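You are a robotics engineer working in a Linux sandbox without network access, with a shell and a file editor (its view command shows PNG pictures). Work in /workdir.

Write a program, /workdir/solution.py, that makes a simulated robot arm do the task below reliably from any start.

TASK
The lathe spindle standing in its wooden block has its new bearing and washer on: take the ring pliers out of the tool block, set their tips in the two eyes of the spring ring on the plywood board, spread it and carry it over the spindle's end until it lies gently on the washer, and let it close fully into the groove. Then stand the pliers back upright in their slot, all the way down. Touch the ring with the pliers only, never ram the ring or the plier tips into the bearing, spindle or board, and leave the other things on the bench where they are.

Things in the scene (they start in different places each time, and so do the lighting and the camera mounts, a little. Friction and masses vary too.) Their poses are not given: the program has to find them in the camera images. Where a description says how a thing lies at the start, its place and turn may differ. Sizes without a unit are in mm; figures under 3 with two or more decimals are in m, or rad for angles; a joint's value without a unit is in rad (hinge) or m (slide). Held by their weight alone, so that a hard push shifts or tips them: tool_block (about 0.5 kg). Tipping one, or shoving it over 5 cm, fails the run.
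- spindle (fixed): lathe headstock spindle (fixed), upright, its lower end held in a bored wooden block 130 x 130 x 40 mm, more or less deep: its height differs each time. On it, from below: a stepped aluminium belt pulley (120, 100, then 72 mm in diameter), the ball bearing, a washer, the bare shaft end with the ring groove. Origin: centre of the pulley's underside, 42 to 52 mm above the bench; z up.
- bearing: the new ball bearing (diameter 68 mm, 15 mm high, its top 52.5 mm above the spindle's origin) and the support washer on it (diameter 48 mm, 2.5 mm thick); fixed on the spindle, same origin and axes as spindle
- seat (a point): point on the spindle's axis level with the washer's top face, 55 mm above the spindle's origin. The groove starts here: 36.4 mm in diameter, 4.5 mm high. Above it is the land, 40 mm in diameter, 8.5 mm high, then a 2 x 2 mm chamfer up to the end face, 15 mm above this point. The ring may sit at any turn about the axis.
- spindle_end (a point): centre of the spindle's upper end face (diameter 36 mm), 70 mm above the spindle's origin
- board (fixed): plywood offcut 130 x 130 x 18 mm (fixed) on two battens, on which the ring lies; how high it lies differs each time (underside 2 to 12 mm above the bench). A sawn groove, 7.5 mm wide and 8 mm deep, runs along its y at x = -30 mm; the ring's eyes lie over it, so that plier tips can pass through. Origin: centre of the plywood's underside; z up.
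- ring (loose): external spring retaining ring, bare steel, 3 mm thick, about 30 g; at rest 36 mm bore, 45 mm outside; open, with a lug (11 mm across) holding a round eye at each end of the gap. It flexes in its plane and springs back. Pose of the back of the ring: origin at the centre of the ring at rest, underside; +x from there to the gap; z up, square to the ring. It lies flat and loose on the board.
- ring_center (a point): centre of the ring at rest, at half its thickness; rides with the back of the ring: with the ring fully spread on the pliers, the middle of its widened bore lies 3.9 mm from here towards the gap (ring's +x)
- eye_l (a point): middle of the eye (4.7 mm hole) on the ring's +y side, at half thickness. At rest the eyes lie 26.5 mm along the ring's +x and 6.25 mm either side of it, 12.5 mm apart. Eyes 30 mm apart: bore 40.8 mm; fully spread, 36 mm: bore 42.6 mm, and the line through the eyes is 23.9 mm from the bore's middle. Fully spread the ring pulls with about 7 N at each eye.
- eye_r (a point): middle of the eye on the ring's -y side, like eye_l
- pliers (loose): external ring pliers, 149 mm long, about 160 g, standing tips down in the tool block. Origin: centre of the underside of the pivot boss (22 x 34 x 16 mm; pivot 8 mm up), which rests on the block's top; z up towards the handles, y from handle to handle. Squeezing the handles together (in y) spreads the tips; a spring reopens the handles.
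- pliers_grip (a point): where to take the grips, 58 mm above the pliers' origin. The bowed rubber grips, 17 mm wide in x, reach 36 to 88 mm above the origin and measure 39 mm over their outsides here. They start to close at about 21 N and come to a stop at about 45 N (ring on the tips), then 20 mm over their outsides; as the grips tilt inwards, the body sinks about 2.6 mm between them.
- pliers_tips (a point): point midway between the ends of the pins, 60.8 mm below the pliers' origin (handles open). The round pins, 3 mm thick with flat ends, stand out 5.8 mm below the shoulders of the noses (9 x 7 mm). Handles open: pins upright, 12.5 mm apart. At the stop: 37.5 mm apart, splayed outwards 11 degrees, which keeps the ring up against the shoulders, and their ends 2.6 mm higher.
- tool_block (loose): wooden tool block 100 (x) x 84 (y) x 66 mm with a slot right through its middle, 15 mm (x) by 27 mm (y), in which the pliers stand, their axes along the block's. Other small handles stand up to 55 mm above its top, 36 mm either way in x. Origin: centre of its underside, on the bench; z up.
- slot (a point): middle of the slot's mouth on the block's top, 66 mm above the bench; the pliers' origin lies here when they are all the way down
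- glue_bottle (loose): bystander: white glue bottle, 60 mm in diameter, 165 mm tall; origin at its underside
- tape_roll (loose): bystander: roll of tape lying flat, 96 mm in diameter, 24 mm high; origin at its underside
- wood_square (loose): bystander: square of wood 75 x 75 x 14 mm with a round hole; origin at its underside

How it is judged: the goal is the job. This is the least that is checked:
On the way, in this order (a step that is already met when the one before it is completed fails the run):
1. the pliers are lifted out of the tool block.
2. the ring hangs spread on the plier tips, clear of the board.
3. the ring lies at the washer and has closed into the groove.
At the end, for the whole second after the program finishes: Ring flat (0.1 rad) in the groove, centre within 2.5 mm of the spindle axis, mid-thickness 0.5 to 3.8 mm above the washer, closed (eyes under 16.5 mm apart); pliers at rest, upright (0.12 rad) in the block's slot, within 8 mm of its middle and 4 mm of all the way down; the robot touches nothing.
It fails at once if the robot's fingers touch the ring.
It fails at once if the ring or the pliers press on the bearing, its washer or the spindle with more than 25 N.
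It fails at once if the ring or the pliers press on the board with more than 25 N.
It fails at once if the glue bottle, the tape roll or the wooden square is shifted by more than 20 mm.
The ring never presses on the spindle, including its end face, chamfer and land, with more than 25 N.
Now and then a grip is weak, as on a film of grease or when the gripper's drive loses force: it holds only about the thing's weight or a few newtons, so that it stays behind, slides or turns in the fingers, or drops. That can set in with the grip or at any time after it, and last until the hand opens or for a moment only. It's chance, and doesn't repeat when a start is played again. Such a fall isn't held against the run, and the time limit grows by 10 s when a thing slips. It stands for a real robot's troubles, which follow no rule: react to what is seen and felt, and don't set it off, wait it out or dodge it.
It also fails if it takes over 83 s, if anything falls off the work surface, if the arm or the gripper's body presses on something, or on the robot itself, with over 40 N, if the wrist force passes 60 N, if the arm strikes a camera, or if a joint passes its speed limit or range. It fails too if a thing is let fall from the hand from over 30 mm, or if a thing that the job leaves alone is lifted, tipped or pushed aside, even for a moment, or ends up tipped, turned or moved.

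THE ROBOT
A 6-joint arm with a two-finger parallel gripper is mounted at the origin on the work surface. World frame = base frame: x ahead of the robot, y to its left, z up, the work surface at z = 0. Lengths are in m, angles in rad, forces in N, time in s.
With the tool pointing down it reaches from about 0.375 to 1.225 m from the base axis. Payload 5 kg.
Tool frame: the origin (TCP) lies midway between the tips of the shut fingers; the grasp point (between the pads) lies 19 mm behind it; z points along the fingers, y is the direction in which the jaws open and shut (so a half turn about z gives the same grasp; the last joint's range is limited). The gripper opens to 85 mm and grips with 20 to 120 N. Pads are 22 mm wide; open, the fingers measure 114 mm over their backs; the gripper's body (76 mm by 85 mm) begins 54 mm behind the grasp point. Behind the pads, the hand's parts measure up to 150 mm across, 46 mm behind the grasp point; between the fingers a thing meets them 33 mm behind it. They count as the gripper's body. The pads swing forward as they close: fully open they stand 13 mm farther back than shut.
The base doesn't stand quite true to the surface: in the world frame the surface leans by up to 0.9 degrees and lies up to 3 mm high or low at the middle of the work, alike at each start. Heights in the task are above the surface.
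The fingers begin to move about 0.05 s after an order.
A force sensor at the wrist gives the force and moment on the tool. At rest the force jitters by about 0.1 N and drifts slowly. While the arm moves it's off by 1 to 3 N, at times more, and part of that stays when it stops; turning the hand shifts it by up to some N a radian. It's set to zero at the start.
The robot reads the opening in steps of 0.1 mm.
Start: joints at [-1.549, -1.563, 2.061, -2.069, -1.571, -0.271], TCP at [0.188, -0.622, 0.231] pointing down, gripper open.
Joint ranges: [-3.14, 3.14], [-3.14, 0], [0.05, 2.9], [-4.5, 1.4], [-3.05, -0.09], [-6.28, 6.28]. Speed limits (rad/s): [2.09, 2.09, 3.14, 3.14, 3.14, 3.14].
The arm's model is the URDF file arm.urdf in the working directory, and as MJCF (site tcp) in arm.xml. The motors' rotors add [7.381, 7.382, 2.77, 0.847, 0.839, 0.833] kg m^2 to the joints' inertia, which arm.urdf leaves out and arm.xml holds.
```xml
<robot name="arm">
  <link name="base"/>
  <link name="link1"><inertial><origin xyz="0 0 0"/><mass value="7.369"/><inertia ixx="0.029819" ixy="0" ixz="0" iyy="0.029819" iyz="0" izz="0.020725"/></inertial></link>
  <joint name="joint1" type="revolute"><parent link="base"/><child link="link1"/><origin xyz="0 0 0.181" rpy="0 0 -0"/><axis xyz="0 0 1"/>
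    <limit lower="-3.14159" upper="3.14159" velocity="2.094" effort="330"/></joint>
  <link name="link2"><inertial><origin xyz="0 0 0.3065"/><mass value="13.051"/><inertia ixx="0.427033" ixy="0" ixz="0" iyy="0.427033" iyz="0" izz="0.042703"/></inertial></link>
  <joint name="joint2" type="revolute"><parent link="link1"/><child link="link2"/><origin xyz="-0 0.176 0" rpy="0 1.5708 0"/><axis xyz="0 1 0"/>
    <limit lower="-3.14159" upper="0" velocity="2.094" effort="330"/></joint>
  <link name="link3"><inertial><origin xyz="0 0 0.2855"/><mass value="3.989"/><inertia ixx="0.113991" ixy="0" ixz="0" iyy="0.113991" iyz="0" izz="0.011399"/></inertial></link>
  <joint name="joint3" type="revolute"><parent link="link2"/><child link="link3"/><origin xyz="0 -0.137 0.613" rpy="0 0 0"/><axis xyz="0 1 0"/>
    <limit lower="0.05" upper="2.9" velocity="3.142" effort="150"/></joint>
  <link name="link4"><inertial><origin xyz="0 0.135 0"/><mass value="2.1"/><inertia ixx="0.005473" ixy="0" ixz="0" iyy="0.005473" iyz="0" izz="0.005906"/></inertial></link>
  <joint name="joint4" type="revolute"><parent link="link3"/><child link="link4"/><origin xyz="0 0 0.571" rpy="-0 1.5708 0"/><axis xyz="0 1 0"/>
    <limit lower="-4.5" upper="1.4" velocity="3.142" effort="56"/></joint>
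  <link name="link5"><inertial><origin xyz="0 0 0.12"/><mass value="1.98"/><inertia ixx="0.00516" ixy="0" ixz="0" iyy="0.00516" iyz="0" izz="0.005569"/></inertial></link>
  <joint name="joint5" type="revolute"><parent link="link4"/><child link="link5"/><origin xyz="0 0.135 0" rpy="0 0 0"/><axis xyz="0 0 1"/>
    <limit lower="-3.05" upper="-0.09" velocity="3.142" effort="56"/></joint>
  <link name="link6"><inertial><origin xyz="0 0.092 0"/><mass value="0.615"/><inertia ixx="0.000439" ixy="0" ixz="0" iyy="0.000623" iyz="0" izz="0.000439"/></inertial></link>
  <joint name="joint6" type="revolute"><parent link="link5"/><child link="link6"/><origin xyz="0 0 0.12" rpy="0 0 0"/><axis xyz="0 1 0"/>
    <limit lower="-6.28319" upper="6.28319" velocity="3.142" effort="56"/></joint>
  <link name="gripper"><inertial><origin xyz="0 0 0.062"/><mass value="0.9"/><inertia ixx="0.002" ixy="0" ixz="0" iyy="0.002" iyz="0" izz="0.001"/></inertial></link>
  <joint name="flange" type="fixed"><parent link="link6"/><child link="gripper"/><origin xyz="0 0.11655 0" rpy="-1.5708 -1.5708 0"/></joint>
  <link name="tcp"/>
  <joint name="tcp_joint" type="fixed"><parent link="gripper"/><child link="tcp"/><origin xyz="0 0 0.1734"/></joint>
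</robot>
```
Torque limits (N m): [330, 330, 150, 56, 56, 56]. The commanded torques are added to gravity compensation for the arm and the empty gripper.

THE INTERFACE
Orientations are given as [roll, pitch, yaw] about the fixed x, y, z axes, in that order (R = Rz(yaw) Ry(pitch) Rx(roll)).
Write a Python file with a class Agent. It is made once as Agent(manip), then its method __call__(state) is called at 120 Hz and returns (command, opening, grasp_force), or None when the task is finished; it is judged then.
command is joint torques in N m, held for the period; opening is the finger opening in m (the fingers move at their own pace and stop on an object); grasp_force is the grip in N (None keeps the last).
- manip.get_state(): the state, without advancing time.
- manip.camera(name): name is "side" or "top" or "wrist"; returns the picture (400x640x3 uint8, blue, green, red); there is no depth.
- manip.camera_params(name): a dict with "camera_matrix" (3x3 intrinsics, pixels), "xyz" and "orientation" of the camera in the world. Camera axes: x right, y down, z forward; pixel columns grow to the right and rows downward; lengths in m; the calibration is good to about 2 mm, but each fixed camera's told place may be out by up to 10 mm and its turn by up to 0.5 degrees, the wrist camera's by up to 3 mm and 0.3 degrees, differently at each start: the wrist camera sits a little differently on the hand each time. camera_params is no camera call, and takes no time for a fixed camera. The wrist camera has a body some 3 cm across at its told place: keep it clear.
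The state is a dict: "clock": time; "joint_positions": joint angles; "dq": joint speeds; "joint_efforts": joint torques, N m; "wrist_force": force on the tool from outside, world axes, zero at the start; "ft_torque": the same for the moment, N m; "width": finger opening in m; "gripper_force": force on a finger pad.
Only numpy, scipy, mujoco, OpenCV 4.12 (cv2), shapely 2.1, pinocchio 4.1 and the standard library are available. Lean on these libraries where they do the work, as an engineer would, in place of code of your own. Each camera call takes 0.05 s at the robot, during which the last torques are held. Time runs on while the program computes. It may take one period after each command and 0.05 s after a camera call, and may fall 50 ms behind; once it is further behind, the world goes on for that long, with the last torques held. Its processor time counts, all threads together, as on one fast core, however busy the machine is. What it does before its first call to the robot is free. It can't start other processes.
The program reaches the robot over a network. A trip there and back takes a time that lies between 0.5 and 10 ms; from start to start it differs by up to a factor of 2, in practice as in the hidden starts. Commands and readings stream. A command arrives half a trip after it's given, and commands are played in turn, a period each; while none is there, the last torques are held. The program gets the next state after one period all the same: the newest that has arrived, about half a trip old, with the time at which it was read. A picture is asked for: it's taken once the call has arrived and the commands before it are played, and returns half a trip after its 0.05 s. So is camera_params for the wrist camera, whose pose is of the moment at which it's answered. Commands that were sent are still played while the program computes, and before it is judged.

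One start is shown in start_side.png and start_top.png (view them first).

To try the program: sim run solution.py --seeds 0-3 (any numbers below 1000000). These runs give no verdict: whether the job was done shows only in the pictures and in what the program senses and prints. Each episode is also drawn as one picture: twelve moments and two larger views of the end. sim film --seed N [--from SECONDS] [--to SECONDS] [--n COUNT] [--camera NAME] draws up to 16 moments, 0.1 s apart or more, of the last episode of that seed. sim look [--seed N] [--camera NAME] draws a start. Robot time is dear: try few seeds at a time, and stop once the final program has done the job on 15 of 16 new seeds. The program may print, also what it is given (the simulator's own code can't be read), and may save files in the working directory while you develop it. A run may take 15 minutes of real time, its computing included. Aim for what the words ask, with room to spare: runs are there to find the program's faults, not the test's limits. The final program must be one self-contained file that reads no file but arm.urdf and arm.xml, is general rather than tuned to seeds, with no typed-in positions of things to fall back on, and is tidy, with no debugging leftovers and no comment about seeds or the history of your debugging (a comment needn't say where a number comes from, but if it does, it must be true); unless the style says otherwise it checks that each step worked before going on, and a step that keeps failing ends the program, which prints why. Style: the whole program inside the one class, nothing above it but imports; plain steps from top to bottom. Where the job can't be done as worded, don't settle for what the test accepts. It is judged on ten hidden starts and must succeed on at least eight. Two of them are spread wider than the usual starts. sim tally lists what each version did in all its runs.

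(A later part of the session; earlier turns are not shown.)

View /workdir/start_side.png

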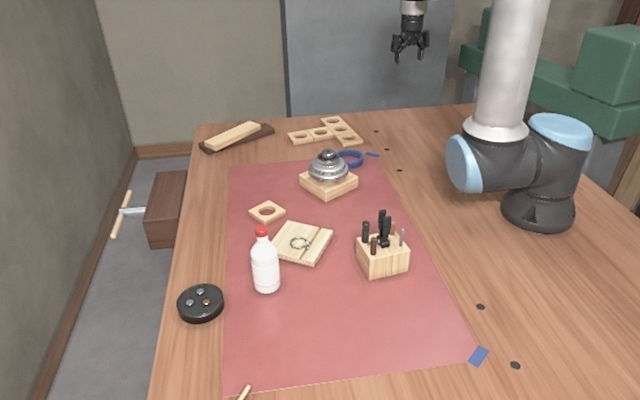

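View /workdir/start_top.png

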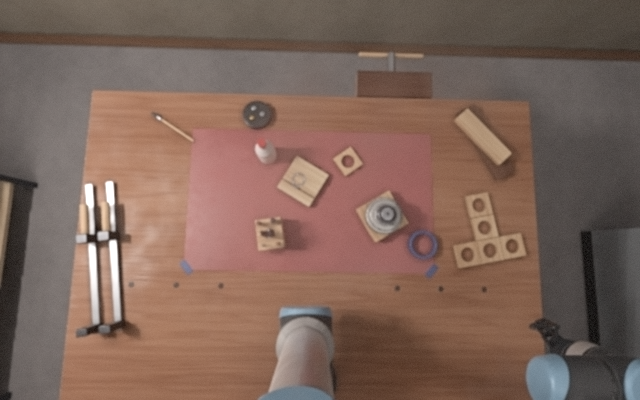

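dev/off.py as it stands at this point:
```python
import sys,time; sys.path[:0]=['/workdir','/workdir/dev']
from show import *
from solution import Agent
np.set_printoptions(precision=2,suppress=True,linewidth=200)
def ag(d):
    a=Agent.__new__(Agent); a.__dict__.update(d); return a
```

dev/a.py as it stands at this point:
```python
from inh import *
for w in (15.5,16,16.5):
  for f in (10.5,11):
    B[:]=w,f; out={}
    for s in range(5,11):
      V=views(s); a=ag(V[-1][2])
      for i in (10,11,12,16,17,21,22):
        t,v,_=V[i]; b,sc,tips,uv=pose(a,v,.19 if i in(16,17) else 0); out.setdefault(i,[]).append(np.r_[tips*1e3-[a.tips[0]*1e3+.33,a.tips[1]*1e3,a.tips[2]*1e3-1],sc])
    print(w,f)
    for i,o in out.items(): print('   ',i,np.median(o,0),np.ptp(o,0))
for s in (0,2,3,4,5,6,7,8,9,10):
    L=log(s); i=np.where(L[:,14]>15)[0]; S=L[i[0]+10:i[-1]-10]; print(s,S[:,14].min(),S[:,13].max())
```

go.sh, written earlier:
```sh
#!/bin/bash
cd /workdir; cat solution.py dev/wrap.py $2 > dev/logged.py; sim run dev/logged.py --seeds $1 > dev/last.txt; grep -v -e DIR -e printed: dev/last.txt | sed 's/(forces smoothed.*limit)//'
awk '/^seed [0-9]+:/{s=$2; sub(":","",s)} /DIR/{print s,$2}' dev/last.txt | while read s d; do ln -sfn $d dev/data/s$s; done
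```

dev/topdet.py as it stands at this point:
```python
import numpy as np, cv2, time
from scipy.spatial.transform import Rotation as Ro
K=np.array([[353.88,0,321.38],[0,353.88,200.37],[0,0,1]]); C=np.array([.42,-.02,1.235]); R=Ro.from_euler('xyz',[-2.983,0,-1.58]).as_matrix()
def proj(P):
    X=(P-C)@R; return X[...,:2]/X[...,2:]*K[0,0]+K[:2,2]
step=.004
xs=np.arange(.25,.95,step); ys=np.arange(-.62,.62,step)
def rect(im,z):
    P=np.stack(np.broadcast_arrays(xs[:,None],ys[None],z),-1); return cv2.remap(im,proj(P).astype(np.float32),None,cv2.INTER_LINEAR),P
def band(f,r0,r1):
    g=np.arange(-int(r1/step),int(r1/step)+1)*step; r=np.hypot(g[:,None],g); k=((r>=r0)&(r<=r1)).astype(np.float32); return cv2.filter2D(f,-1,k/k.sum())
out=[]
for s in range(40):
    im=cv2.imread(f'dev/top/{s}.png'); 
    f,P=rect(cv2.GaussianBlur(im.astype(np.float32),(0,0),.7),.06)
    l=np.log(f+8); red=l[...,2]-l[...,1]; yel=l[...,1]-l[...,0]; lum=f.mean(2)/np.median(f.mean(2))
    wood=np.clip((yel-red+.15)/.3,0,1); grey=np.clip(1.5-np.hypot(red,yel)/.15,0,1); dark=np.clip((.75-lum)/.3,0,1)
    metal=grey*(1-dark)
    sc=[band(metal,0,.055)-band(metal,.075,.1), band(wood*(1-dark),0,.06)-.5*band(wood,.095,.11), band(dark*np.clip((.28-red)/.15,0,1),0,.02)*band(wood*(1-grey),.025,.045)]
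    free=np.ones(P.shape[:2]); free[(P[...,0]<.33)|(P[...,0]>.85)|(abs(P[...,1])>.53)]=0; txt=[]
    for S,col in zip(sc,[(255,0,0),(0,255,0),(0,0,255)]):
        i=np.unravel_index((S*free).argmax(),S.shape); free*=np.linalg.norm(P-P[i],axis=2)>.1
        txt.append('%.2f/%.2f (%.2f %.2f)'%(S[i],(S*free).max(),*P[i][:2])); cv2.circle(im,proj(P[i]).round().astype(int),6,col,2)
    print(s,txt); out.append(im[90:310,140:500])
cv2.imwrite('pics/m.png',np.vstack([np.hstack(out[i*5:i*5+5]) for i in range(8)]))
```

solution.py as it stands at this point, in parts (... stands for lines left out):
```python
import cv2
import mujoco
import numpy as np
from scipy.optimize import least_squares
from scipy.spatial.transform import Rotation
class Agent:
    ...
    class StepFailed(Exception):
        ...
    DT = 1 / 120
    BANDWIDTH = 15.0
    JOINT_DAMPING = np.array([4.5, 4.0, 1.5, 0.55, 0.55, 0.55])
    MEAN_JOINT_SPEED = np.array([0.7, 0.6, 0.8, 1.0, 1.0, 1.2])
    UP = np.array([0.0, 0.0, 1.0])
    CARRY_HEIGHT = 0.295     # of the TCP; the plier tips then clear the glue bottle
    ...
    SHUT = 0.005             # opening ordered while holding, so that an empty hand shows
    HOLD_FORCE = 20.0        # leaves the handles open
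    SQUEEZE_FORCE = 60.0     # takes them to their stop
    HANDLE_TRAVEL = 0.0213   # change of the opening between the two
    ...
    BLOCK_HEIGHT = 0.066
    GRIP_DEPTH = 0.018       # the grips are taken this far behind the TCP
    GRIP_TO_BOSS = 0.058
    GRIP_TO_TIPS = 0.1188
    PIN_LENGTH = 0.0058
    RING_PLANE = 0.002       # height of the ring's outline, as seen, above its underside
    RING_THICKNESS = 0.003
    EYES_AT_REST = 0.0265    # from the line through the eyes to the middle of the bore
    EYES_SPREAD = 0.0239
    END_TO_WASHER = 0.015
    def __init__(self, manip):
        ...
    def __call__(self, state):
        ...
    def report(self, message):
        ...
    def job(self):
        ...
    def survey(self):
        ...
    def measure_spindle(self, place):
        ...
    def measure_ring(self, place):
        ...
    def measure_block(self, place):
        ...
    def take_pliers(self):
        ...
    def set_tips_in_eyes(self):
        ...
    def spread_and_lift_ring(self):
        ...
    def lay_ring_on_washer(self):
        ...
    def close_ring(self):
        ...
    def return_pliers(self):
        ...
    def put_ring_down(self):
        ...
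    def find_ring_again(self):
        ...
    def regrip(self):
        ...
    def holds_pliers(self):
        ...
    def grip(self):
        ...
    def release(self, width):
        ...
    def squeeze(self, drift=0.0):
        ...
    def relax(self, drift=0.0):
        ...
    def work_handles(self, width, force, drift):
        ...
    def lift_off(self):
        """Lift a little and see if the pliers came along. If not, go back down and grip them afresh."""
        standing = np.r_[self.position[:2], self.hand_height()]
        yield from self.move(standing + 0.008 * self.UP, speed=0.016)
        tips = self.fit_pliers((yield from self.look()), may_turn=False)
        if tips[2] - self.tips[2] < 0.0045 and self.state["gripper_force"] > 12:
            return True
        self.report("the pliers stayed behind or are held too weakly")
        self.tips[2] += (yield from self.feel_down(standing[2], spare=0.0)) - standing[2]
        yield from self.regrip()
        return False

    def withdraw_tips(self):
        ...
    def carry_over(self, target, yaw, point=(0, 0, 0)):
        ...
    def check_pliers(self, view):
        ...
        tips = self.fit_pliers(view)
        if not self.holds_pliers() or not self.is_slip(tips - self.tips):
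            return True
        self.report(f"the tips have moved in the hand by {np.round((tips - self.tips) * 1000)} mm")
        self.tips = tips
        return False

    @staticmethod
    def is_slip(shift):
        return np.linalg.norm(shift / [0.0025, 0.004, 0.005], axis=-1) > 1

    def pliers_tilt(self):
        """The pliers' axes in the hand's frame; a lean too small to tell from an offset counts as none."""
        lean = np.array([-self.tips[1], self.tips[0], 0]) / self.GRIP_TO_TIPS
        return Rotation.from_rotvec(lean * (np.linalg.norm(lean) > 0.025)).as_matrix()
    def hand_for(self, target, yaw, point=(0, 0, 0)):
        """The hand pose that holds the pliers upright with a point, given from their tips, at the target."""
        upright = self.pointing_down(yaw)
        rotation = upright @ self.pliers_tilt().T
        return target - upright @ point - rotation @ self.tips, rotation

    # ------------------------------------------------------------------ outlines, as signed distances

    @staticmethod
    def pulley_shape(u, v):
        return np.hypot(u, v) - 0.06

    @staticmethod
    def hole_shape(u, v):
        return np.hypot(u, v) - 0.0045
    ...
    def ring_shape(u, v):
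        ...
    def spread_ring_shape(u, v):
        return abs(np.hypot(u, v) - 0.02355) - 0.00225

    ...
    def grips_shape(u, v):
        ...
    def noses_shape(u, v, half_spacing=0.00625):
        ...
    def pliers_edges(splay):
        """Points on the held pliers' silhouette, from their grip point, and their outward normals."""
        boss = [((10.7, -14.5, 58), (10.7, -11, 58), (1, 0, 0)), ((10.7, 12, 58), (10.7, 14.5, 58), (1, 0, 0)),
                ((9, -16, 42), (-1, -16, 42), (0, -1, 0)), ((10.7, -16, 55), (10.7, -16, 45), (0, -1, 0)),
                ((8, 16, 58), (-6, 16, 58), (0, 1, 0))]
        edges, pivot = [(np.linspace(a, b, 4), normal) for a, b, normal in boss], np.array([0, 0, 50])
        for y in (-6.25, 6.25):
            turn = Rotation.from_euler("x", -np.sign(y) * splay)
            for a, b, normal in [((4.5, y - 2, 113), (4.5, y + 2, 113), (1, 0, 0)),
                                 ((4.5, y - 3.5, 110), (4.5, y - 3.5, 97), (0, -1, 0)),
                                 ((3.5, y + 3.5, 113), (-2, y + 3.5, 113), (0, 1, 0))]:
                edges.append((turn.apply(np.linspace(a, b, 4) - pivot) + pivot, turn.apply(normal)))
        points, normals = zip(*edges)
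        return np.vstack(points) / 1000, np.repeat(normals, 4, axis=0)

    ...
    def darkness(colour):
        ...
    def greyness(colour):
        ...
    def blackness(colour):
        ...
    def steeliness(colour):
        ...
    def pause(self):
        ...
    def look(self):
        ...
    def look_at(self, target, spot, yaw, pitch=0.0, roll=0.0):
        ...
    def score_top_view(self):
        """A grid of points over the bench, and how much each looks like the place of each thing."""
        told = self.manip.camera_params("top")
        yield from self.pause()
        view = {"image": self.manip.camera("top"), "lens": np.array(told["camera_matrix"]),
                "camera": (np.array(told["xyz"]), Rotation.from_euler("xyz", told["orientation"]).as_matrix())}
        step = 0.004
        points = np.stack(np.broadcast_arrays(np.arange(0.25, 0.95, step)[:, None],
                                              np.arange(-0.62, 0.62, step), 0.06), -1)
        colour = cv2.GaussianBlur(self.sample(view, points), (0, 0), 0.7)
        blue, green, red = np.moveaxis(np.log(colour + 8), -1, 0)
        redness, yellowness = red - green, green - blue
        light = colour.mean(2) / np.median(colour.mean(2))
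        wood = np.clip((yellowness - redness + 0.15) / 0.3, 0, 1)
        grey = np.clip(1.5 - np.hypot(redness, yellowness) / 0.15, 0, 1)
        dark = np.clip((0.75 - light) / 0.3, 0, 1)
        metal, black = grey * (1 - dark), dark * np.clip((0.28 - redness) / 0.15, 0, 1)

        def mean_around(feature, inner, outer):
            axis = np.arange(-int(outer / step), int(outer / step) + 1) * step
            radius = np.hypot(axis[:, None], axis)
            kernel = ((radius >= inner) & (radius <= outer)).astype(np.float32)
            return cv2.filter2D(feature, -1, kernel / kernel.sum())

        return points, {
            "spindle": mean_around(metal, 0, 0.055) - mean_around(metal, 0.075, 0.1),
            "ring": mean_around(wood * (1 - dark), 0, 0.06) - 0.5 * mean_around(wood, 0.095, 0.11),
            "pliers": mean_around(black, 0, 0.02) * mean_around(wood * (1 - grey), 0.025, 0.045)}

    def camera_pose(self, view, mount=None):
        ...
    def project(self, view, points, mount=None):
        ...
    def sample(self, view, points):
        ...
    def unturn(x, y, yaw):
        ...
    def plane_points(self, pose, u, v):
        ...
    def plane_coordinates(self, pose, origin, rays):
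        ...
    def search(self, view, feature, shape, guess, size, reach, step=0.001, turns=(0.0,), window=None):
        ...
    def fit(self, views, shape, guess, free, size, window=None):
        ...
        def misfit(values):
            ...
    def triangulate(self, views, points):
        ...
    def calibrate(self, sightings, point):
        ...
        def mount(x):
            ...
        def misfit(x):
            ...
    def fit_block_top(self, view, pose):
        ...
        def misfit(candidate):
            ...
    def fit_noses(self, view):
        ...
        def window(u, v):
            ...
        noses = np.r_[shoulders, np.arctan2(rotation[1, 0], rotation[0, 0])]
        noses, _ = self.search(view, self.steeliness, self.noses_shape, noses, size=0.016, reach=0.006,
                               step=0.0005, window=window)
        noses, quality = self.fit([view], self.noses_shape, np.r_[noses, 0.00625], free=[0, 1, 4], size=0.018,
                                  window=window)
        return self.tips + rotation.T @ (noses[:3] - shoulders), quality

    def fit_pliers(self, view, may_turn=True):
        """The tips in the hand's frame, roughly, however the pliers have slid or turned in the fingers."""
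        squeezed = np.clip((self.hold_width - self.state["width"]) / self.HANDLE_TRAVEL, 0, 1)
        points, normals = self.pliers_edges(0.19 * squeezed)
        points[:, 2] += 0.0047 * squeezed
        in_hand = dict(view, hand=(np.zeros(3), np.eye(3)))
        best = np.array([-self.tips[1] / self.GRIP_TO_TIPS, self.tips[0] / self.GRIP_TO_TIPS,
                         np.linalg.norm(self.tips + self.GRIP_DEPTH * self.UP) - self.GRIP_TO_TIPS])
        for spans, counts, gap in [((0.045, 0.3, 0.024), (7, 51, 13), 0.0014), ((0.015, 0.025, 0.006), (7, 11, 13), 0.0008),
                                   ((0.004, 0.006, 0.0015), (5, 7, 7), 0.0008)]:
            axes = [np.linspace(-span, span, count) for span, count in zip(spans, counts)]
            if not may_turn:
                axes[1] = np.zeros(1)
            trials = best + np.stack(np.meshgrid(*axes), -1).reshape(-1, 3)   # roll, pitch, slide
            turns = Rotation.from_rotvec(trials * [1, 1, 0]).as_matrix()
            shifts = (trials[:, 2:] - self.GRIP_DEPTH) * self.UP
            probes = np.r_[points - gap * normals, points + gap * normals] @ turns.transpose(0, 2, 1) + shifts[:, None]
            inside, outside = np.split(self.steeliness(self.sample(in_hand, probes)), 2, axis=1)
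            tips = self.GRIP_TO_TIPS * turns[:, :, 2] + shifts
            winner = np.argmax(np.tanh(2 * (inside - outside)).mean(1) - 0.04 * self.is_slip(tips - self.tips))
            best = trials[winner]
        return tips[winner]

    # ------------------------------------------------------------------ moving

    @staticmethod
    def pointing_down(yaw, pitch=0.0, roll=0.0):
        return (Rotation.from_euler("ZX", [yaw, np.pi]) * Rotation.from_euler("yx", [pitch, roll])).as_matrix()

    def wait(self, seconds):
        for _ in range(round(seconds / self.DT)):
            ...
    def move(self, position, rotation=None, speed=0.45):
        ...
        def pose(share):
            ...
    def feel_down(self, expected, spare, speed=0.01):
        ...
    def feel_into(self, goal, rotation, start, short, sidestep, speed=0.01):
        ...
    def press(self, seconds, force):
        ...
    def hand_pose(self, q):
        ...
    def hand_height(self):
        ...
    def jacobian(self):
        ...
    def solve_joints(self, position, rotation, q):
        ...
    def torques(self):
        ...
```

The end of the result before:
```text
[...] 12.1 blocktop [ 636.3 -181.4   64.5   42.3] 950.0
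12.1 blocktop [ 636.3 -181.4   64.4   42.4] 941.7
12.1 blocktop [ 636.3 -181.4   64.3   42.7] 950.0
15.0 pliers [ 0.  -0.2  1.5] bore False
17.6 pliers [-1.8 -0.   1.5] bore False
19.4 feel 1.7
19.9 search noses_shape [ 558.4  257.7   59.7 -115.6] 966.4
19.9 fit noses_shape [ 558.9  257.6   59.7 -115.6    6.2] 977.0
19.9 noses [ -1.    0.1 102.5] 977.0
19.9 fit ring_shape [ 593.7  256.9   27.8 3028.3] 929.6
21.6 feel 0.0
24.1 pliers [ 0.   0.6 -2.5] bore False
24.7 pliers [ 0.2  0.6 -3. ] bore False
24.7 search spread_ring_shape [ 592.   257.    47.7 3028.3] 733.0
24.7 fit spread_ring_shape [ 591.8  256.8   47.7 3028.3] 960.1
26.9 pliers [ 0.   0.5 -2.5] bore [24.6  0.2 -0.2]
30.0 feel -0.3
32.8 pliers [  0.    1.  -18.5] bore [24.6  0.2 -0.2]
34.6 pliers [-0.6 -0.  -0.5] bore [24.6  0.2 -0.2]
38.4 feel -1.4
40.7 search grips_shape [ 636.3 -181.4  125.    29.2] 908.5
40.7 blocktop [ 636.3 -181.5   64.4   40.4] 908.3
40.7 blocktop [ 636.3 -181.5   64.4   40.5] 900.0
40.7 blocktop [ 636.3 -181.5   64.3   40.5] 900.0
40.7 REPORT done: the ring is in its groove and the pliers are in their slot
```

```bash
cd /workdir; for s in $(seq 40 79); do f=$(sim look --seed $s --camera top | awk '{print $2}'); mv $f dev/top/$s.png; done; cat > dev/a.py <<'E'
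from off import *
exec(open('dev/topdet.py').read().split('out=[]')[0])
V=views(1); ims=[cv2.resize(crop(v,'%.1f'%t),(400,400)) for t,v,_ in V if 14<t<34 and int(t) in (14,15,24,32)]
for s,xy in [(6,(.49,.12)),(21,(.66,.12)),(25,(.57,-.21)),(34,(.51,.04)),(17,(.49,.01)),(11,(.47,.02))]:
    u,v=proj(np.array([*xy,.06])).astype(int); ims.append(cv2.resize(cv2.imread(f'dev/top/{s}.png')[v-33:v+33,u-33:u+33],(400,400),interpolation=cv2.INTER_CUBIC))
sheet(ims,5)
E
python3 dev/a.py
```

View /workdir/pics/m.png

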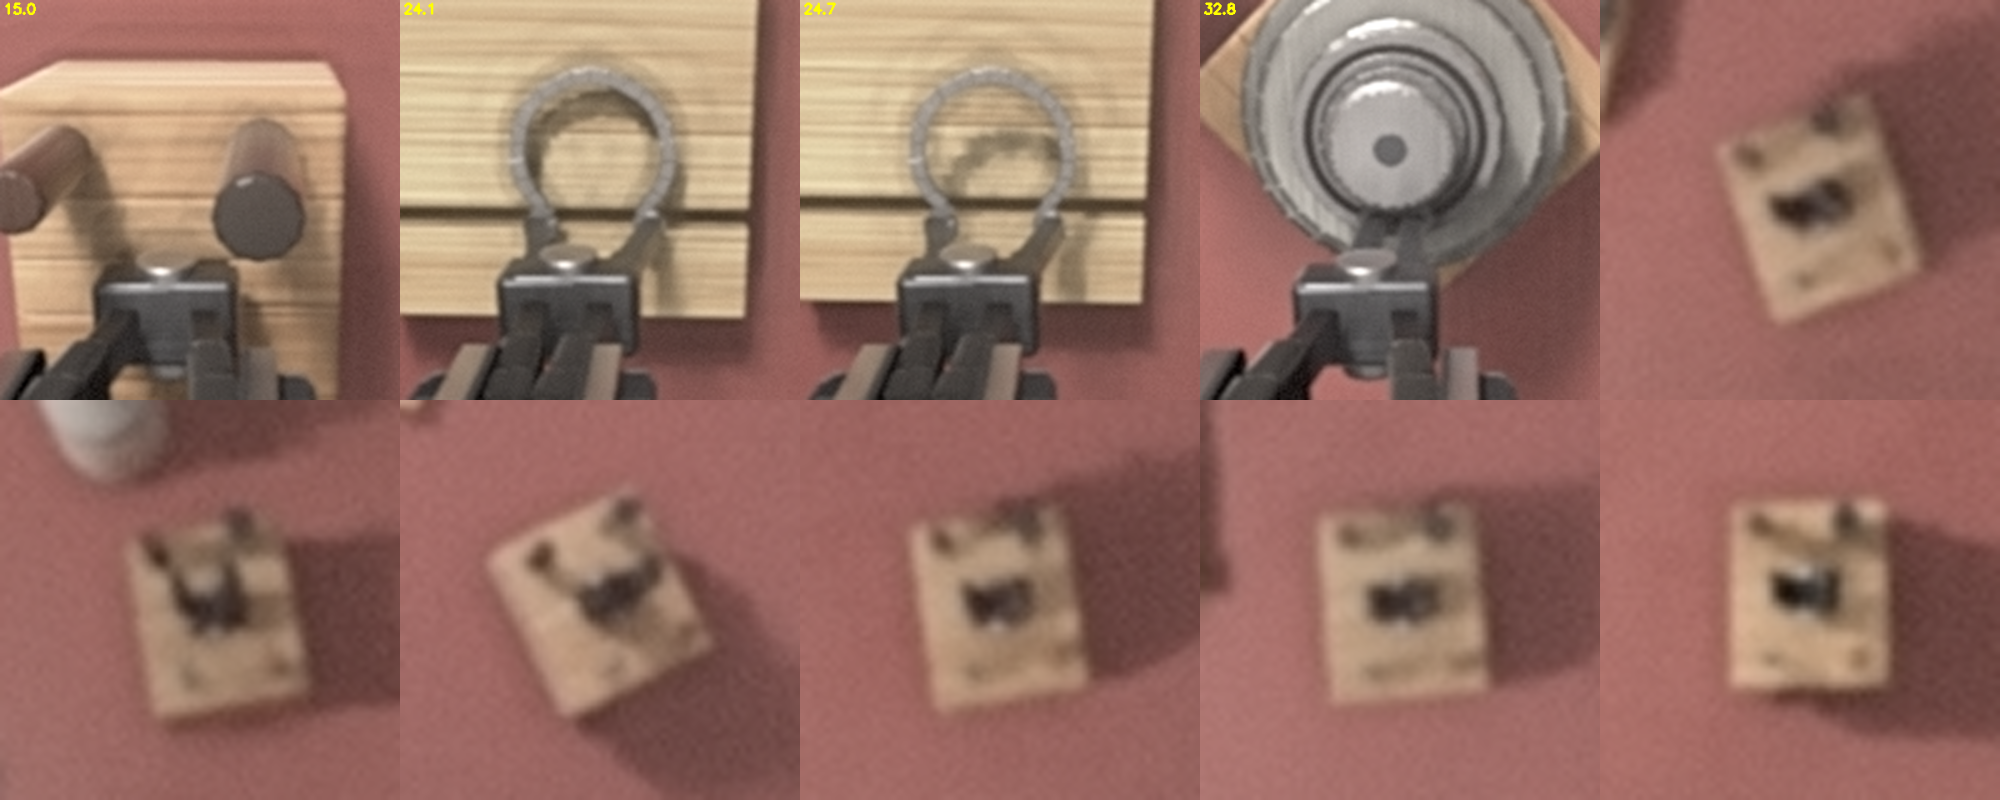

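```bash
cd /workdir; python3 - <<'E'
s=open('solution.py').read()
def rep(a,b):
    global s
    assert s.count(a)==1,a
    s=s.replace(a,b)
rep('''        yield from self.move(standing + 0.008 * self.UP, speed=0.016)
        tips = self.fit_pliers((yield from self.look()), may_turn=False)
        if tips[2] - self.tips[2] < 0.0045 and self.state["gripper_force"] > 12:
''','''        before = yield from self.look()
        yield from self.move(standing + 0.008 * self.UP, speed=0.016)
        after = yield from self.look()
        if self.slide_between(before, after) < 0.004 and self.state["gripper_force"] > 12:
''')
rep("def fit_pliers(self, view, may_turn=True):","def fit_pliers(self, view):")
rep('''            if not may_turn:
                axes[1] = np.zeros(1)
''','')
rep('''            turns = Rotation.from_rotvec(trials''','''            trials = trials[trials[:, 2] > -0.008]   # the palm stops them sliding farther in
            turns = Rotation.from_rotvec(trials''')
rep("0.0047 * squeezed","0.003 * squeezed")
rep('''        in_hand = dict(view, hand=(np.zeros(3), np.eye(3)))
''','')
rep("self.sample(in_hand, probes)","self.sample_in_hand(view, probes)")
rep('''    @staticmethod
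    def unturn''','''    def sample_in_hand(self, view, points):
        return self.sample(dict(view, hand=(np.zeros(3), np.eye(3))), points)

    @staticmethod
    def unturn''')
rep('''        return tips[winner]
''','''        return tips[winner]

    def slide_between(self, before, after):
        """How far the pliers' boss has slid out of the hand between two pictures taken close together."""
        x, y = np.mgrid[-0.002:0.017:0.0005, -0.012:0.014:0.0005]
        boss = self.tips + np.stack([x, y, 0 * x - 0.075], -1) @ self.pliers_tilt().T
        was = self.sample_in_hand(before, boss).ravel()
        return max(np.arange(-0.002, 0.011, 0.001), key=lambda slide: np.corrcoef(
            was, self.sample_in_hand(after, boss + slide * self.UP).ravel())[0, 1])
''')
rep("abs(np.hypot(u, v) - 0.02355) - 0.00225","abs(np.hypot(0.975 * u, v) - 0.02355) - 0.00225")
rep('''        metal, black = grey * (1 - dark), dark * np.clip((0.28 - redness) / 0.15, 0, 1)
''','''        metal, warmth = grey * (1 - dark), (colour[..., 2] - colour[..., 0]) / np.median(colour)
''')
rep('''        return points, {''','''        def dip(feature):
            return np.maximum(0, mean_around(feature, 0.025, 0.045) - mean_around(feature, 0, 0.018))

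        return points, {''')
rep('''mean_around(black, 0, 0.02) * mean_around(wood * (1 - grey), 0.025, 0.045)}''','''dip(light) * dip(warmth) * mean_around(wood * (1 - grey), 0.025, 0.045)}''')
open('solution.py','w').write(s)
E
cat > dev/a.py <<'E'
from off import *
class M:
    def camera_params(s,n): return dict(camera_matrix=np.array([[353.88,0,321.38],[0,353.88,200.37],[0,0,1]]),xyz=[.42,-.02,1.235],orientation=[-2.983,0,-1.58])
    def camera(s,n): return im
a=ag({'manip':M()}); R=[]; ims=[]
for s in range(80):
    im=cv2.imread(f'dev/top/{s}.png'); g=a.score_top_view()
    try:
        while 1: next(g)
    except StopIteration as e: P,S=e.value
    free=(P[...,0]>.33)&(P[...,0]<.85)&(abs(P[...,1])<.53); r=[]
    for n in S:
        i=np.unravel_index((S[n]*free).argmax(),free.shape); free&=np.linalg.norm(P-P[i],axis=2)>.09; r.append((S[n]*free).max()/S[n][i])
    R.append(r); u,v=a.project(dict(lens=M().camera_params(0)['camera_matrix'],camera=(np.array([.42,-.02,1.235]),__import__('scipy').spatial.transform.Rotation.from_euler('xyz',[-2.983,0,-1.58]).as_matrix())),P[i]).astype(int)
    ims.append(cv2.resize(im[v-25:v+25,u-25:u+25],None,fx=2,fy=2))
sheet(ims,16); print('runner-up ratio',np.sort(R,0)[-5:].T)
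for s in range(5,11):
    V=views(s); a=ag(V[-1][2]); true=a.tips+[.00033,0,-.001]; a.hold_width=.0382
    for i in (10,11,16,17,21,22):
        a.state={'width':.0169 if i in(16,17) else .0382}; o=[]
        for d in ([0,0,0],[.004,0,0],[-.012,0,0],[0,0,.01],[.008,0,.015]):
            a.tips=true+d; o.append((a.fit_pliers(V[i][1])-true)*1e3)
        print(s,i,*[np.round(x,1) for x in o])
E
python3 dev/a.py
```

View /workdir/pics/m.png

```text
runner-up ratio [[0.44 0.48 0.49 0.5  0.54]
 [0.67 0.68 0.68 0.72 0.75]
 [0.41 0.49 0.51 0.61 0.75]]
5 10 [-0.8 -0.  -0. ] [-0.9 -0.   0. ] [-1.1 -0.   0.6] [-1.2 -0.   1. ] [-1.  -0.   0.7]
5 11 [-0.8 -0.  -0. ] [-0.9 -0.   0. ] [-0.7 -0.  -0.4] [-1.  -0.   0.5] [-0.8 -0.  -0.3]
5 16 [-0.2  0.4 -0. ] [-0.   0.4 -0.4] [-0.2  0.1  0.1] [-0.2  0.2 -0. ] [ 0.   1.2 -0.8]
5 17 [ 0.7  2.1 -2. ] [ 0.4  1.9 -1.5] [ 0.7  2.1 -2.4] [ 0.7  2.1 -2. ] [-8.5 -0.6  0.9]
5 21 [-0.8  0.2 -0. ] [-0.5  0.4 -1. ] [-0.7  0.4 -0.4] [-0.7  0.2 -0.5] [-0.6  0.4 -0.8]
5 22 [-0.8 -0.  -0. ] [-0.9 -0.   0. ] [-1.1 -0.   0.6] [-1.  -0.   0.5] [-1.  -0.   0.7]
6 10 [ 0.5  0.2 -2. ] [ 0.3  0.2 -2. ] [ 0.2  0.2 -1.8] [ 0.4  0.2 -2. ] [ 0.2  0.2 -1.8]
6 11 [-0.1  0.4 -1. ] [-0.2  0.4 -0.5] [-0.   0.4 -1.3] [ 0.   0.4 -1. ] [ 0.   0.4 -1.3]
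6 16 [ 0.8  1.2 -2. ] [ 2.3  1.8 -3. ] [ 0.6  1.2 -1.3] [ 0.8  1.2 -2. ] [ 0.8  1.2 -1.8]
6 17 [ 1.2  1.2 -1.5] [ 2.2  1.4 -3. ] [ 1.1  1.2 -1.8] [ 1.1  1.2 -1.5] [ 1.1  1.2 -1.8]
6 21 [-0.6  0.2 -0. ] [-0.6  0.2 -0.5] [-0.7  0.2 -0.3] [-0.7  0.2 -0.5] [-0.4  0.2 -0.3]
6 22 [ 0.4  0.4 -2. ] [ 0.3  0.2 -2. ] [ 0.4  0.4 -2.3] [ 0.4  0.2 -2. ] [ 0.4  0.4 -2.3]
7 10 [-0.8 -0.  -0. ] [-0.8 -0.  -0.5] [-0.7 -0.  -0.3] [-0.8 -0.  -0. ] [-0.8 -0.  -0.3]
7 11 [-1.1  0.4  0.5] [-1.1  0.5  0.5] [-1.2  0.2  1.2] [-1.1  0.4  0.5] [-0.9  0.5  0.2]
7 16 [ 0.4  2.1 -1.5] [ 0.4  2.1 -1.5] [ 0.1  2.1 -0.9] [ 0.4  2.1 -1.5] [ 0.4  2.1 -1.3]
7 17 [ 0.4  2.1 -1.5] [ 0.4  2.1 -2. ] [ 0.4  2.1 -1.4] [ 0.4  2.1 -1.5] [ 0.4  2.1 -1.8]
7 21 [-1.4 -0.   1. ] [-1.1  0.2  0.5] [-1.   0.2  0.2] [-1.4 -0.   1. ] [-1.3 -0.   0.7]
7 22 [-0.8 -0.  -0. ] [-0.6  0.2 -1. ] [-0.4  0.2 -1.3] [-0.8 -0.  -0. ] [-0.6  0.2 -0.8]
8 10 [ 0.   0.2 -2. ] [-0.3  0.2 -1.5] [-0.1  0.2 -1.3] [-0.4  0.2 -1. ] [-0.1  0.2 -1.8]
8 11 [-0.6  0.2 -0.5] [-0.5  0.2 -0.5] [-0.6  0.2 -0.4] [-0.6  0.2 -0.5] [-0.6  0.2 -0.3]
8 16 [ 0.8  1.8 -2. ] [ 0.9  1.8 -2.5] [ 0.6  1.5 -1.9] [ 0.8  1.8 -2. ] [ 0.9  1.8 -2.3]
8 17 [ 0.5  0.5 -1.5] [-0.2 -0.   0.5] [-0.   0.1  0.2] [-2.   0.4  8. ] [ 0.6  0.6 -1.8]
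8 21 [-0.4  0.2 -1. ] [-0.5  0.2 -0.5] [-0.4  0.2 -0.8] [-0.4  0.2 -1. ] [-0.3  0.2 -1.3]
8 22 [-0.1  0.2 -1.5] [-0.3  0.2 -1.5] [-0.1  0.2 -1.8] [-0.1  0.2 -1.5] [-0.1  0.2 -1.8]
9 10 [-0.6 -0.  -0. ] [-0.4  0.2 -0.5] [-0.8 -0.   0.7] [-0.6 -0.  -0. ] [-0.6 -0.   0.2]
9 11 [-0.4  0.2 -0.5] [-0.4  0.2 -0.5] [-0.4  0.2 -0.3] [-0.4  0.2 -0.5] [-0.3  0.2 -0.8]
9 16 [ 0.6  0.6 -1.5] [ 0.6  0.6 -1.5] [ 0.4  0.6 -0.8] [ 0.6  0.6 -1.5] [ 0.5  0.6 -1.3]
9 17 [ 0.2  0.6 -0.5] [ 0.3  0.6 -0.5] [ 0.4  0.6 -0.8] [ 0.2  0.6 -0.5] [ 0.3  0.6 -0.8]
9 21 [-2.3 -0.   0.5] [-3.2 -0.4  2.5] [-3.2 -0.4  2.6] [-3.2 -0.4  2.4] [-3.4 -0.4  2.7]
9 22 [-0.6 -0.  -0. ] [-0.6 -0.   0. ] [-0.6 -0.   0.2] [-0.6 -0.  -0. ] [-0.6 -0.   0.2]
10 10 [ 0.1  0.6 -2. ] [ 0.1  0.6 -2. ] [ 0.2  0.6 -2.3] [ 0.2  0.6 -2. ] [ 0.3  0.6 -2.3]
10 11 [-0.2  0.6 -1. ] [-0.2  0.6 -1. ] [-0.2  0.6 -0.8] [-0.2  0.6 -1. ] [-0.2  0.6 -0.8]
10 16 [ 0.4  2.1 -0.5] [ 0.4  2.1 -1. ] [ 0.4  2.1 -0.8] [ 0.4  2.1 -0.5] [ 0.4  2.1 -0.8]
10 17 [ 0.7  2.1 -1.5] [ 0.7  2.1 -1.5] [ 1.2  2.4 -2.3] [ 0.6  2.1 -1. ] [ 0.8  2.1 -1.3]
10 21 [ 0.   0.6 -1.5] [-0.   0.6 -1.5] [-0.   0.6 -1.3] [ 0.   0.6 -1.5] [-0.2  0.6 -0.8]
10 22 [ 0.1  0.4 -2. ] [ 0.3  0.6 -2.5] [ 0.2  0.6 -2.3] [ 0.1  0.4 -2. ] [ 0.3  0.6 -2.3]
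```

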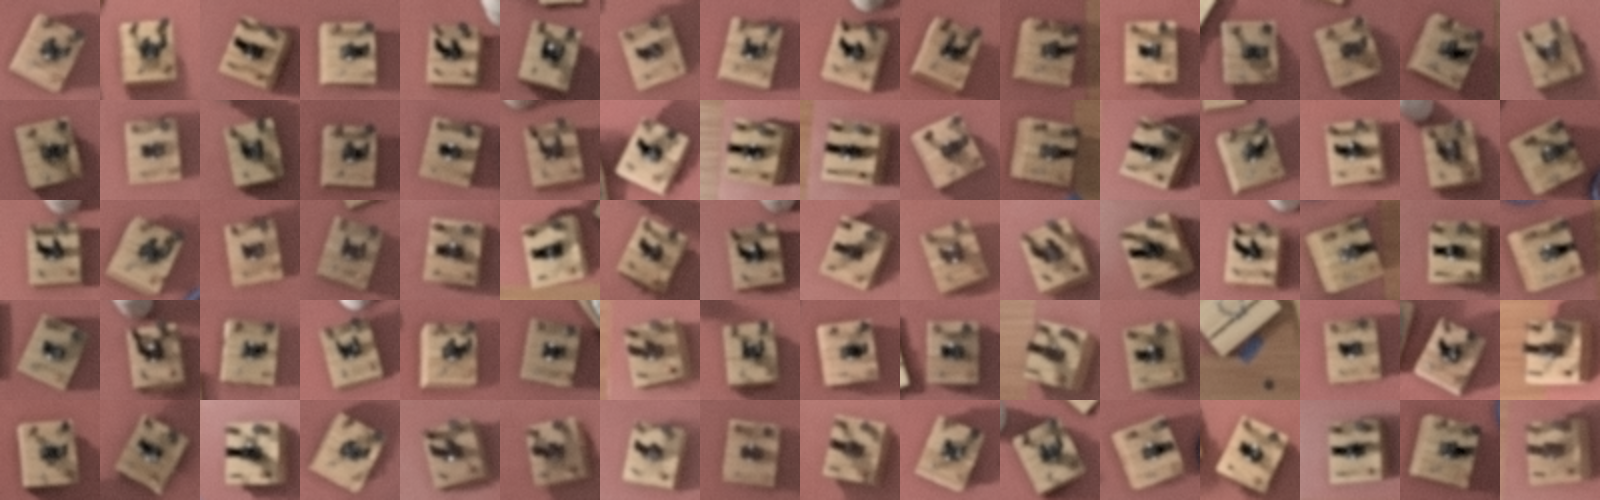

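```bash
cd /workdir; sed -i 's|grey \* (1 - dark), (colour\[..., 2\] - colour\[..., 0\]) / np.median(colour)|grey * (1 - dark), abs(colour[..., 2] - colour[..., 0]) / np.median(colour)|' solution.py; sed -i '/^for s in range(5,11)/,$d' dev/a.py; echo "print(np.array(R)[60])" >> dev/a.py; python3 dev/a.py; dev/go.sh 58,60,37,30; cat > dev/sum.sh <<'E'
for s in "$@"; do echo "== $s"; grep -E "feel|noses \[|pliers \[|fit ring|fit spread|grips|REPORT|slide" /workdir/dev/data/s$s/trace.txt | sed 's/ bore.*//; s/_shape//; s/  */ /g' | tr '\n' '|'; grep -E "blocktop| cal " /workdir/dev/data/s$s/trace.txt | awk '{printf "%s ",$NF}'; echo; done
E
bash dev/sum.sh 58 60 37 30
```

```text
runner-up ratio [[0.44 0.48 0.49 0.5  0.54]
 [0.67 0.68 0.68 0.72 0.75]
 [0.41 0.49 0.51 0.57 1.  ]]
[0.2  0.61 1.  ]
seed 58: ran (42.72 s)
  peaks : {'wrist_N': 3.84, 'joint_speed': 0.57}
    41.4 s: done: the ring is in its groove and the pliers are in their slot
seed 60: ran (47.98 s)
  peaks : {'wrist_N': 3.84, 'joint_speed': 0.71}
    46.6 s: done: the ring is in its groove and the pliers are in their slot
seed 37: ran (41.5 s)
  peaks : {'wrist_N': 3.93, 'joint_speed': 0.62}
    40.1 s: done: the ring is in its groove and the pliers are in their slot
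seed 30: ran (44.29 s)
  peaks : {'wrist_N': 3.87, 'joint_speed': 0.63}
    42.9 s: done: the ring is in its groove and the pliers are in their slot
seed 30 drawn, picture: /workdir/pics/film_22_30.png
seed 37 drawn, picture: /workdir/pics/film_22_37.png
seed 58 drawn, picture: /workdir/pics/film_22_58.png
seed 60 drawn, picture: /workdir/pics/film_22_60.png
4 run
== 58
10.0 fit ring [ 651.9 19.9 22.6 2600. ] 899.1|11.5 search grips [ 547. 364. 125. -290.8] 923.1|17.0 pliers [-1.4 0.4 0.5]|18.8 feel 1.2|19.4 noses [ -1.1 0.1 102. ] 978.8|19.4 fit ring [ 651.7 19.9 22.6 2597.5] 930.8|21.0 feel 0.1|24.4 pliers [ 0. 1.4 -1. ]|24.4 fit spread_ring [ 649.7 21.4 42.5 2597.5] 961.1|26.7 pliers [ 0. 1.2 -1. ]|29.7 feel 0.3|35.3 pliers [-0.1 0.4 -1. ]|39.0 feel -1.0|41.4 search grips [ 546.8 363.7 125. -290.8] 913.2|41.4 REPORT done: the ring is in its groove and the pliers are in their slot|0.0 11.6 9.3 25.8 38.2 54.4 858.3 900.0 908.3 875.0 875.0 875.0 
== 60
11.0 fit ring [ 440.7 -378.2 30.6 3813.2] 910.5|12.6 search grips [ 367. -413. 125. 909.2] 828.9|13.8 search grips [ 366. -417. 125. 909.2] 812.2|16.1 search grips [ 638. 220. 125. -450.8] 943.4|22.4 pliers [-2. 0.6 1. ]|24.3 feel 0.5|24.9 noses [ -0.5 0.5 101.3] 981.1|24.9 fit ring [ 440.6 -378.2 30.6 3812.5] 938.2|26.5 feel 0.1|29.8 pliers [ 0. 1.2 -1. ]|29.8 fit spread_ring [ 438.8 -379.9 50.6 3812.5] 969.5|32.4 pliers [ 0.2 1.7 -1.5]|35.5 feel 0.3|40.7 pliers [-0.6 -0. -1. ]|44.3 feel -0.2|46.6 search grips [ 638.2 220.2 125. -450.8] 950.8|46.6 REPORT done: the ring is in its groove and the pliers are in their slot|0.0 18.5 10.6 9.2 75.0 100.2 400.0 450.0 433.3 483.3 425.0 416.7 883.3 891.7 858.3 850.0 875.0 833.3 
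== 37
10.3 fit ring [ 469.9 42.1 30.7 2527.2] 908.8|11.3 search grips [407. 207. 125. 189.2] 938.9|16.4 pliers [-2.3 0.6 1. ]|18.3 feel 0.9|18.8 noses [ -0.7 0.2 101.7] 980.0|18.8 fit ring [ 469.9 41.4 30.7 2523. ] 889.4|20.5 feel 0.1|23.8 pliers [ 0. 1.2 -0.5]|23.8 fit spread_ring [ 467.5 43.2 50.7 2523. ] 943.3|25.9 pliers [0.4 0.6 3. ]|28.9 feel 0.8|34.1 pliers [-0.8 -0. -0.5]|37.8 feel -0.6|40.1 search grips [407.8 207.5 125. 269.2] 941.3|40.1 REPORT done: the ring is in its groove and the pliers are in their slot|0.0 14.3 11.9 49.7 52.4 82.7 866.7 866.7 841.7 858.3 866.7 841.7 
== 30
12.0 fit ring [ 627.5 -171.7 23.2 2568.4] 927.2|13.3 search grips [610. 71. 125. 109.2] 912.7|18.6 pliers [-1.8 0.2 1. ]|20.5 feel 1.1|21.0 noses [ -0.7 0.1 101.9] 981.3|21.0 fit ring [ 627.3 -171.9 23.2 2562.9] 926.8|22.7 feel 0.1|26.0 pliers [ 0.2 1.4 -1. ]|26.0 fit spread_ring [ 625.3 -170.1 43.1 2562.9] 960.9|28.7 pliers [ 0.5 1.4 -1.5]|31.7 feel 0.6|36.9 pliers [-0.8 -0. 0.5]|40.6 feel -0.9|42.9 search grips [611.6 71.8 125. 109.2] 921.3|42.9 REPORT done: the ring is in its groove and the pliers are in their slot|0.0 9.9 10.2 6.5 24.4 55.0 825.0 808.3 841.7 841.7 833.3 833.3
```

```bash
cd /workdir; python3 - <<'E'
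s=open('solution.py').read()
a=s.index("        boss = [((10.7"); b=s.index("        edges, pivot")
s=s[:a]+'''        boss = [((11, -14.5, 58), (11, -11, 58), (1, 0, 0)), ((11, 12, 58), (11, 14.5, 58), (1, 0, 0)),
                ((9, -16.3, 42), (-1, -16.3, 42), (0, -1, 0)), ((11, -16.3, 55), (11, -16.3, 45), (0, -1, 0)),
                ((8, 16.3, 58), (-6, 16.3, 58), (0, 1, 0))]
'''+s[b:]
s=s.replace("[0.0025, 0.004, 0.005]","[0.003, 0.004, 0.005]")
open('solution.py','w').write(s)
E
cat >> dev/wrap.py <<'E'
    def slide_between(s,*a):
        r=super().slide_between(*a); s.note('slide',_f(r)); return r
E
cat > dev/inj_base.py <<'E'

_B=Agent
class Agent(_B):
    """FAULTS: list of (step name, delay after it starts, opening override or ('N', newtons), seconds or None, spoof readings)"""
    def __init__(s,m):
        s._start={}; s._todo=list(FAULTS); s._on=None; super().__init__(m)
    def __call__(s,st):
        t=st['clock']; real=st
        if s._on and s._on[4]: st=dict(st,width=s._was[0],gripper_force=s._was[1])
        r=super().__call__(st)
        if r is None: return r
        g=s.steps; 
        while g is not None:
            s._start.setdefault(g.__name__,t); g=g.gi_yieldfrom
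        if not s._on and s._todo and t>s._start.get(s._todo[0][0],1e9)+s._todo[0][1]:
            s._on=s._todo.pop(0); s._t0=t; s._was=(real['width'],real['gripper_force']); s._o=0.0386; print('%.1f INJECT'%t,s._on)
        if s._on:
            if (s._on[3] and t>s._t0+s._on[3]) or r[1]>max(st['width']+.002,.0415 if s._was[0]>.03 else 0) and r[1]>.04: print('%.1f inject ends'%t,real['gripper_force']); s._on=None
            else:
                o=s._on[2]
                if isinstance(o,tuple): s._o+=np.clip(real['gripper_force']-o[1],-5,5)*1e-6; o=s._o
                return r[0],o,r[2]
        return r
E
inj(){ (cat dev/inj_base.py; echo "FAULTS=$2") > dev/inj.py; dev/go.sh $1 dev/inj.py; }; declare -f inj > dev/fn.sh
inj 11 "[('lift_off',0.1,0.040,None,True),('withdraw_tips',0.1,0.040,None,True)]"; bash dev/sum.sh 11
inj 12 "[('lay_ring_on_washer',-0.0,0.0382,0.4,False)]"; bash dev/sum.sh 12
```

```text
seed 11: ran (50.38 s)
  peaks : {'wrist_N': 3.93, 'joint_speed': 0.58}
    14.9 INJECT ('lift_off', 0.1, 0.04, None, True)
    15.7 s: the pliers stayed behind or are held too weakly
    17.0 inject ends 0.0
    36.6 INJECT ('withdraw_tips', 0.1, 0.04, None, True)
    39.4 s: the tips have moved in the hand by [25.  7. 29.] mm
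    40.1 s: the tips have moved in the hand by [34. -3.  8.] mm
    41.0 s: the tips have moved in the hand by [ 13.   5. -34.] mm
    45.4 inject ends 0.0
    49.0 s: giving up: the pliers are not standing in their slot
seed 11 drawn, picture: /workdir/pics/film_23_11.png
1 run
== 11
10.6 fit ring [ 518.3 384.8 21. 2647.5] 912.6|12.5 search grips [478. 26. 125. 29.2] 922.6|15.7 slide 9.0|15.7 REPORT the pliers stayed behind or are held too weakly|16.9 feel 0.0|18.4 slide 0.0|21.0 pliers [-0.7 0.4 -0. ]|22.8 feel 1.3|23.4 noses [ -0.4 0.1 102.2] 981.4|23.4 fit ring [ 518.2 384.5 21. 2643. ] 934.7|25.0 feel 0.1|27.8 slide 0.0|28.3 pliers [-0.2 1.2 -0. ]|28.3 fit spread_ring [ 516.3 386.2 41. 2643. ] 961.9|31.2 pliers [ 0.4 1.4 -1. ]|34.3 feel 0.1|37.3 slide -2.0|39.4 pliers [25.5 6.8 28.6]|39.4 REPORT the tips have moved in the hand by [25. 7. 29.] mm|40.1 pliers [34.3 -3.2 8.3]|40.1 REPORT the tips have moved in the hand by [34. -3. 8.] mm|41.0 pliers [ 13.5 4.7 -34.4]|41.0 REPORT the tips have moved in the hand by [ 13. 5. -34.] mm|45.1 feel -5.0|47.9 search grips [ 506.1 -2.9 125. -690.8] 557.3|49.0 search grips [ 511.1 -6.9 125. -210.8] 532.0|49.0 REPORT giving up: the pliers are not standing in their slot|0.0 11.5 7.0 13.2 19.1 24.9 891.7 883.3 908.3 391.7 383.3 450.0 391.7 400.0 466.7 
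seed 12: ran (69.15 s)
  peaks : {'wrist_N': 7.73, 'joint_speed': 0.63}
    25.8 INJECT ('lay_ring_on_washer', -0.0, 0.0382, 0.4, False)
    26.2 inject ends 19.80269081541337
    28.0 s: backing out: the squeeze gave way with the ring in the air
    39.4 s: stopped 39.7 mm short
    41.6 s: stopped 39.2 mm short
    43.3 s: stopped 54.5 mm short
    44.8 s: stopped 55.2 mm short
    46.3 s: stopped 55.4 mm short
    50.0 s: stopped 39.9 mm short
    52.2 s: stopped 39.2 mm short
    53.9 s: stopped 55.2 mm short
    55.4 s: stopped 55.2 mm short
    56.9 s: stopped 55.4 mm short
    60.6 s: stopped 39.9 mm short
    62.8 s: stopped 39.2 mm short
    64.5 s: stopped 55.4 mm short
    66.0 s: stopped 55.2 mm short
    67.5 s: stopped 56.3 mm short
    67.8 s: giving up: the pliers would not go down into their slot
seed 12 drawn, picture: /workdir/pics/film_24_12.png
1 run
== 12
11.4 fit ring [ 535.1 -16.2 27. 2604.6] 886.4|12.9 search grips [ 446. -138. 125. 29.2] 917.5|16.1 slide 0.0|18.3 pliers [-1.7 0.4 -0. ]|20.2 feel 0.6|20.7 noses [ -0.9 0.2 101.4] 974.1|20.7 fit ring [ 535. -16.2 27. 2604.8] 918.9|22.4 feel 0.0|25.1 slide 0.0|25.7 pliers [-0.2 1.2 -0.5]|25.7 fit spread_ring [ 533. -14.7 47. 2604.8] 964.1|28.0 pliers [-2.9 -0. 1.4]|28.0 REPORT backing out: the squeeze gave way with the ring in the air|29.9 pliers [-1.1 0.4 0.5]|32.7 feel -0.2|35.2 slide 0.0|37.3 pliers [-0.2 0.6 -0.5]|39.4 feel 39.7|39.4 REPORT stopped 39.7 mm short|41.6 feel 39.2|41.6 REPORT stopped 39.2 mm short|43.3 feel 54.5|43.3 REPORT stopped 54.5 mm short|44.8 feel 55.2|44.8 REPORT stopped 55.2 mm short|46.3 feel 55.4|46.3 REPORT stopped 55.4 mm short|47.9 pliers [-1.3 0.4 0.5]|50.0 feel 39.9|50.0 REPORT stopped 39.9 mm short|52.2 feel 39.2|52.2 REPORT stopped 39.2 mm short|53.9 feel 55.2|53.9 REPORT stopped 55.2 mm short|55.4 feel 55.2|55.4 REPORT stopped 55.2 mm short|56.9 feel 55.4|56.9 REPORT stopped 55.4 mm short|58.5 pliers [-1.3 0.4 0.5]|60.6 feel 39.9|60.6 REPORT stopped 39.9 mm short|62.8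 feel 39.2|62.8 REPORT stopped 39.2 mm short|64.5 feel 55.4|64.5 REPORT stopped 55.4 mm short|66.0 feel 55.2|66.0 REPORT stopped 55.2 mm short|67.5 feel 56.3|67.5 REPORT stopped 56.3 mm short|67.8 REPORT giving up: the pliers would not go down into their slot|0.0 0.3 4.6 19.6 24.4 28.5 825.0 800.0 825.0
```

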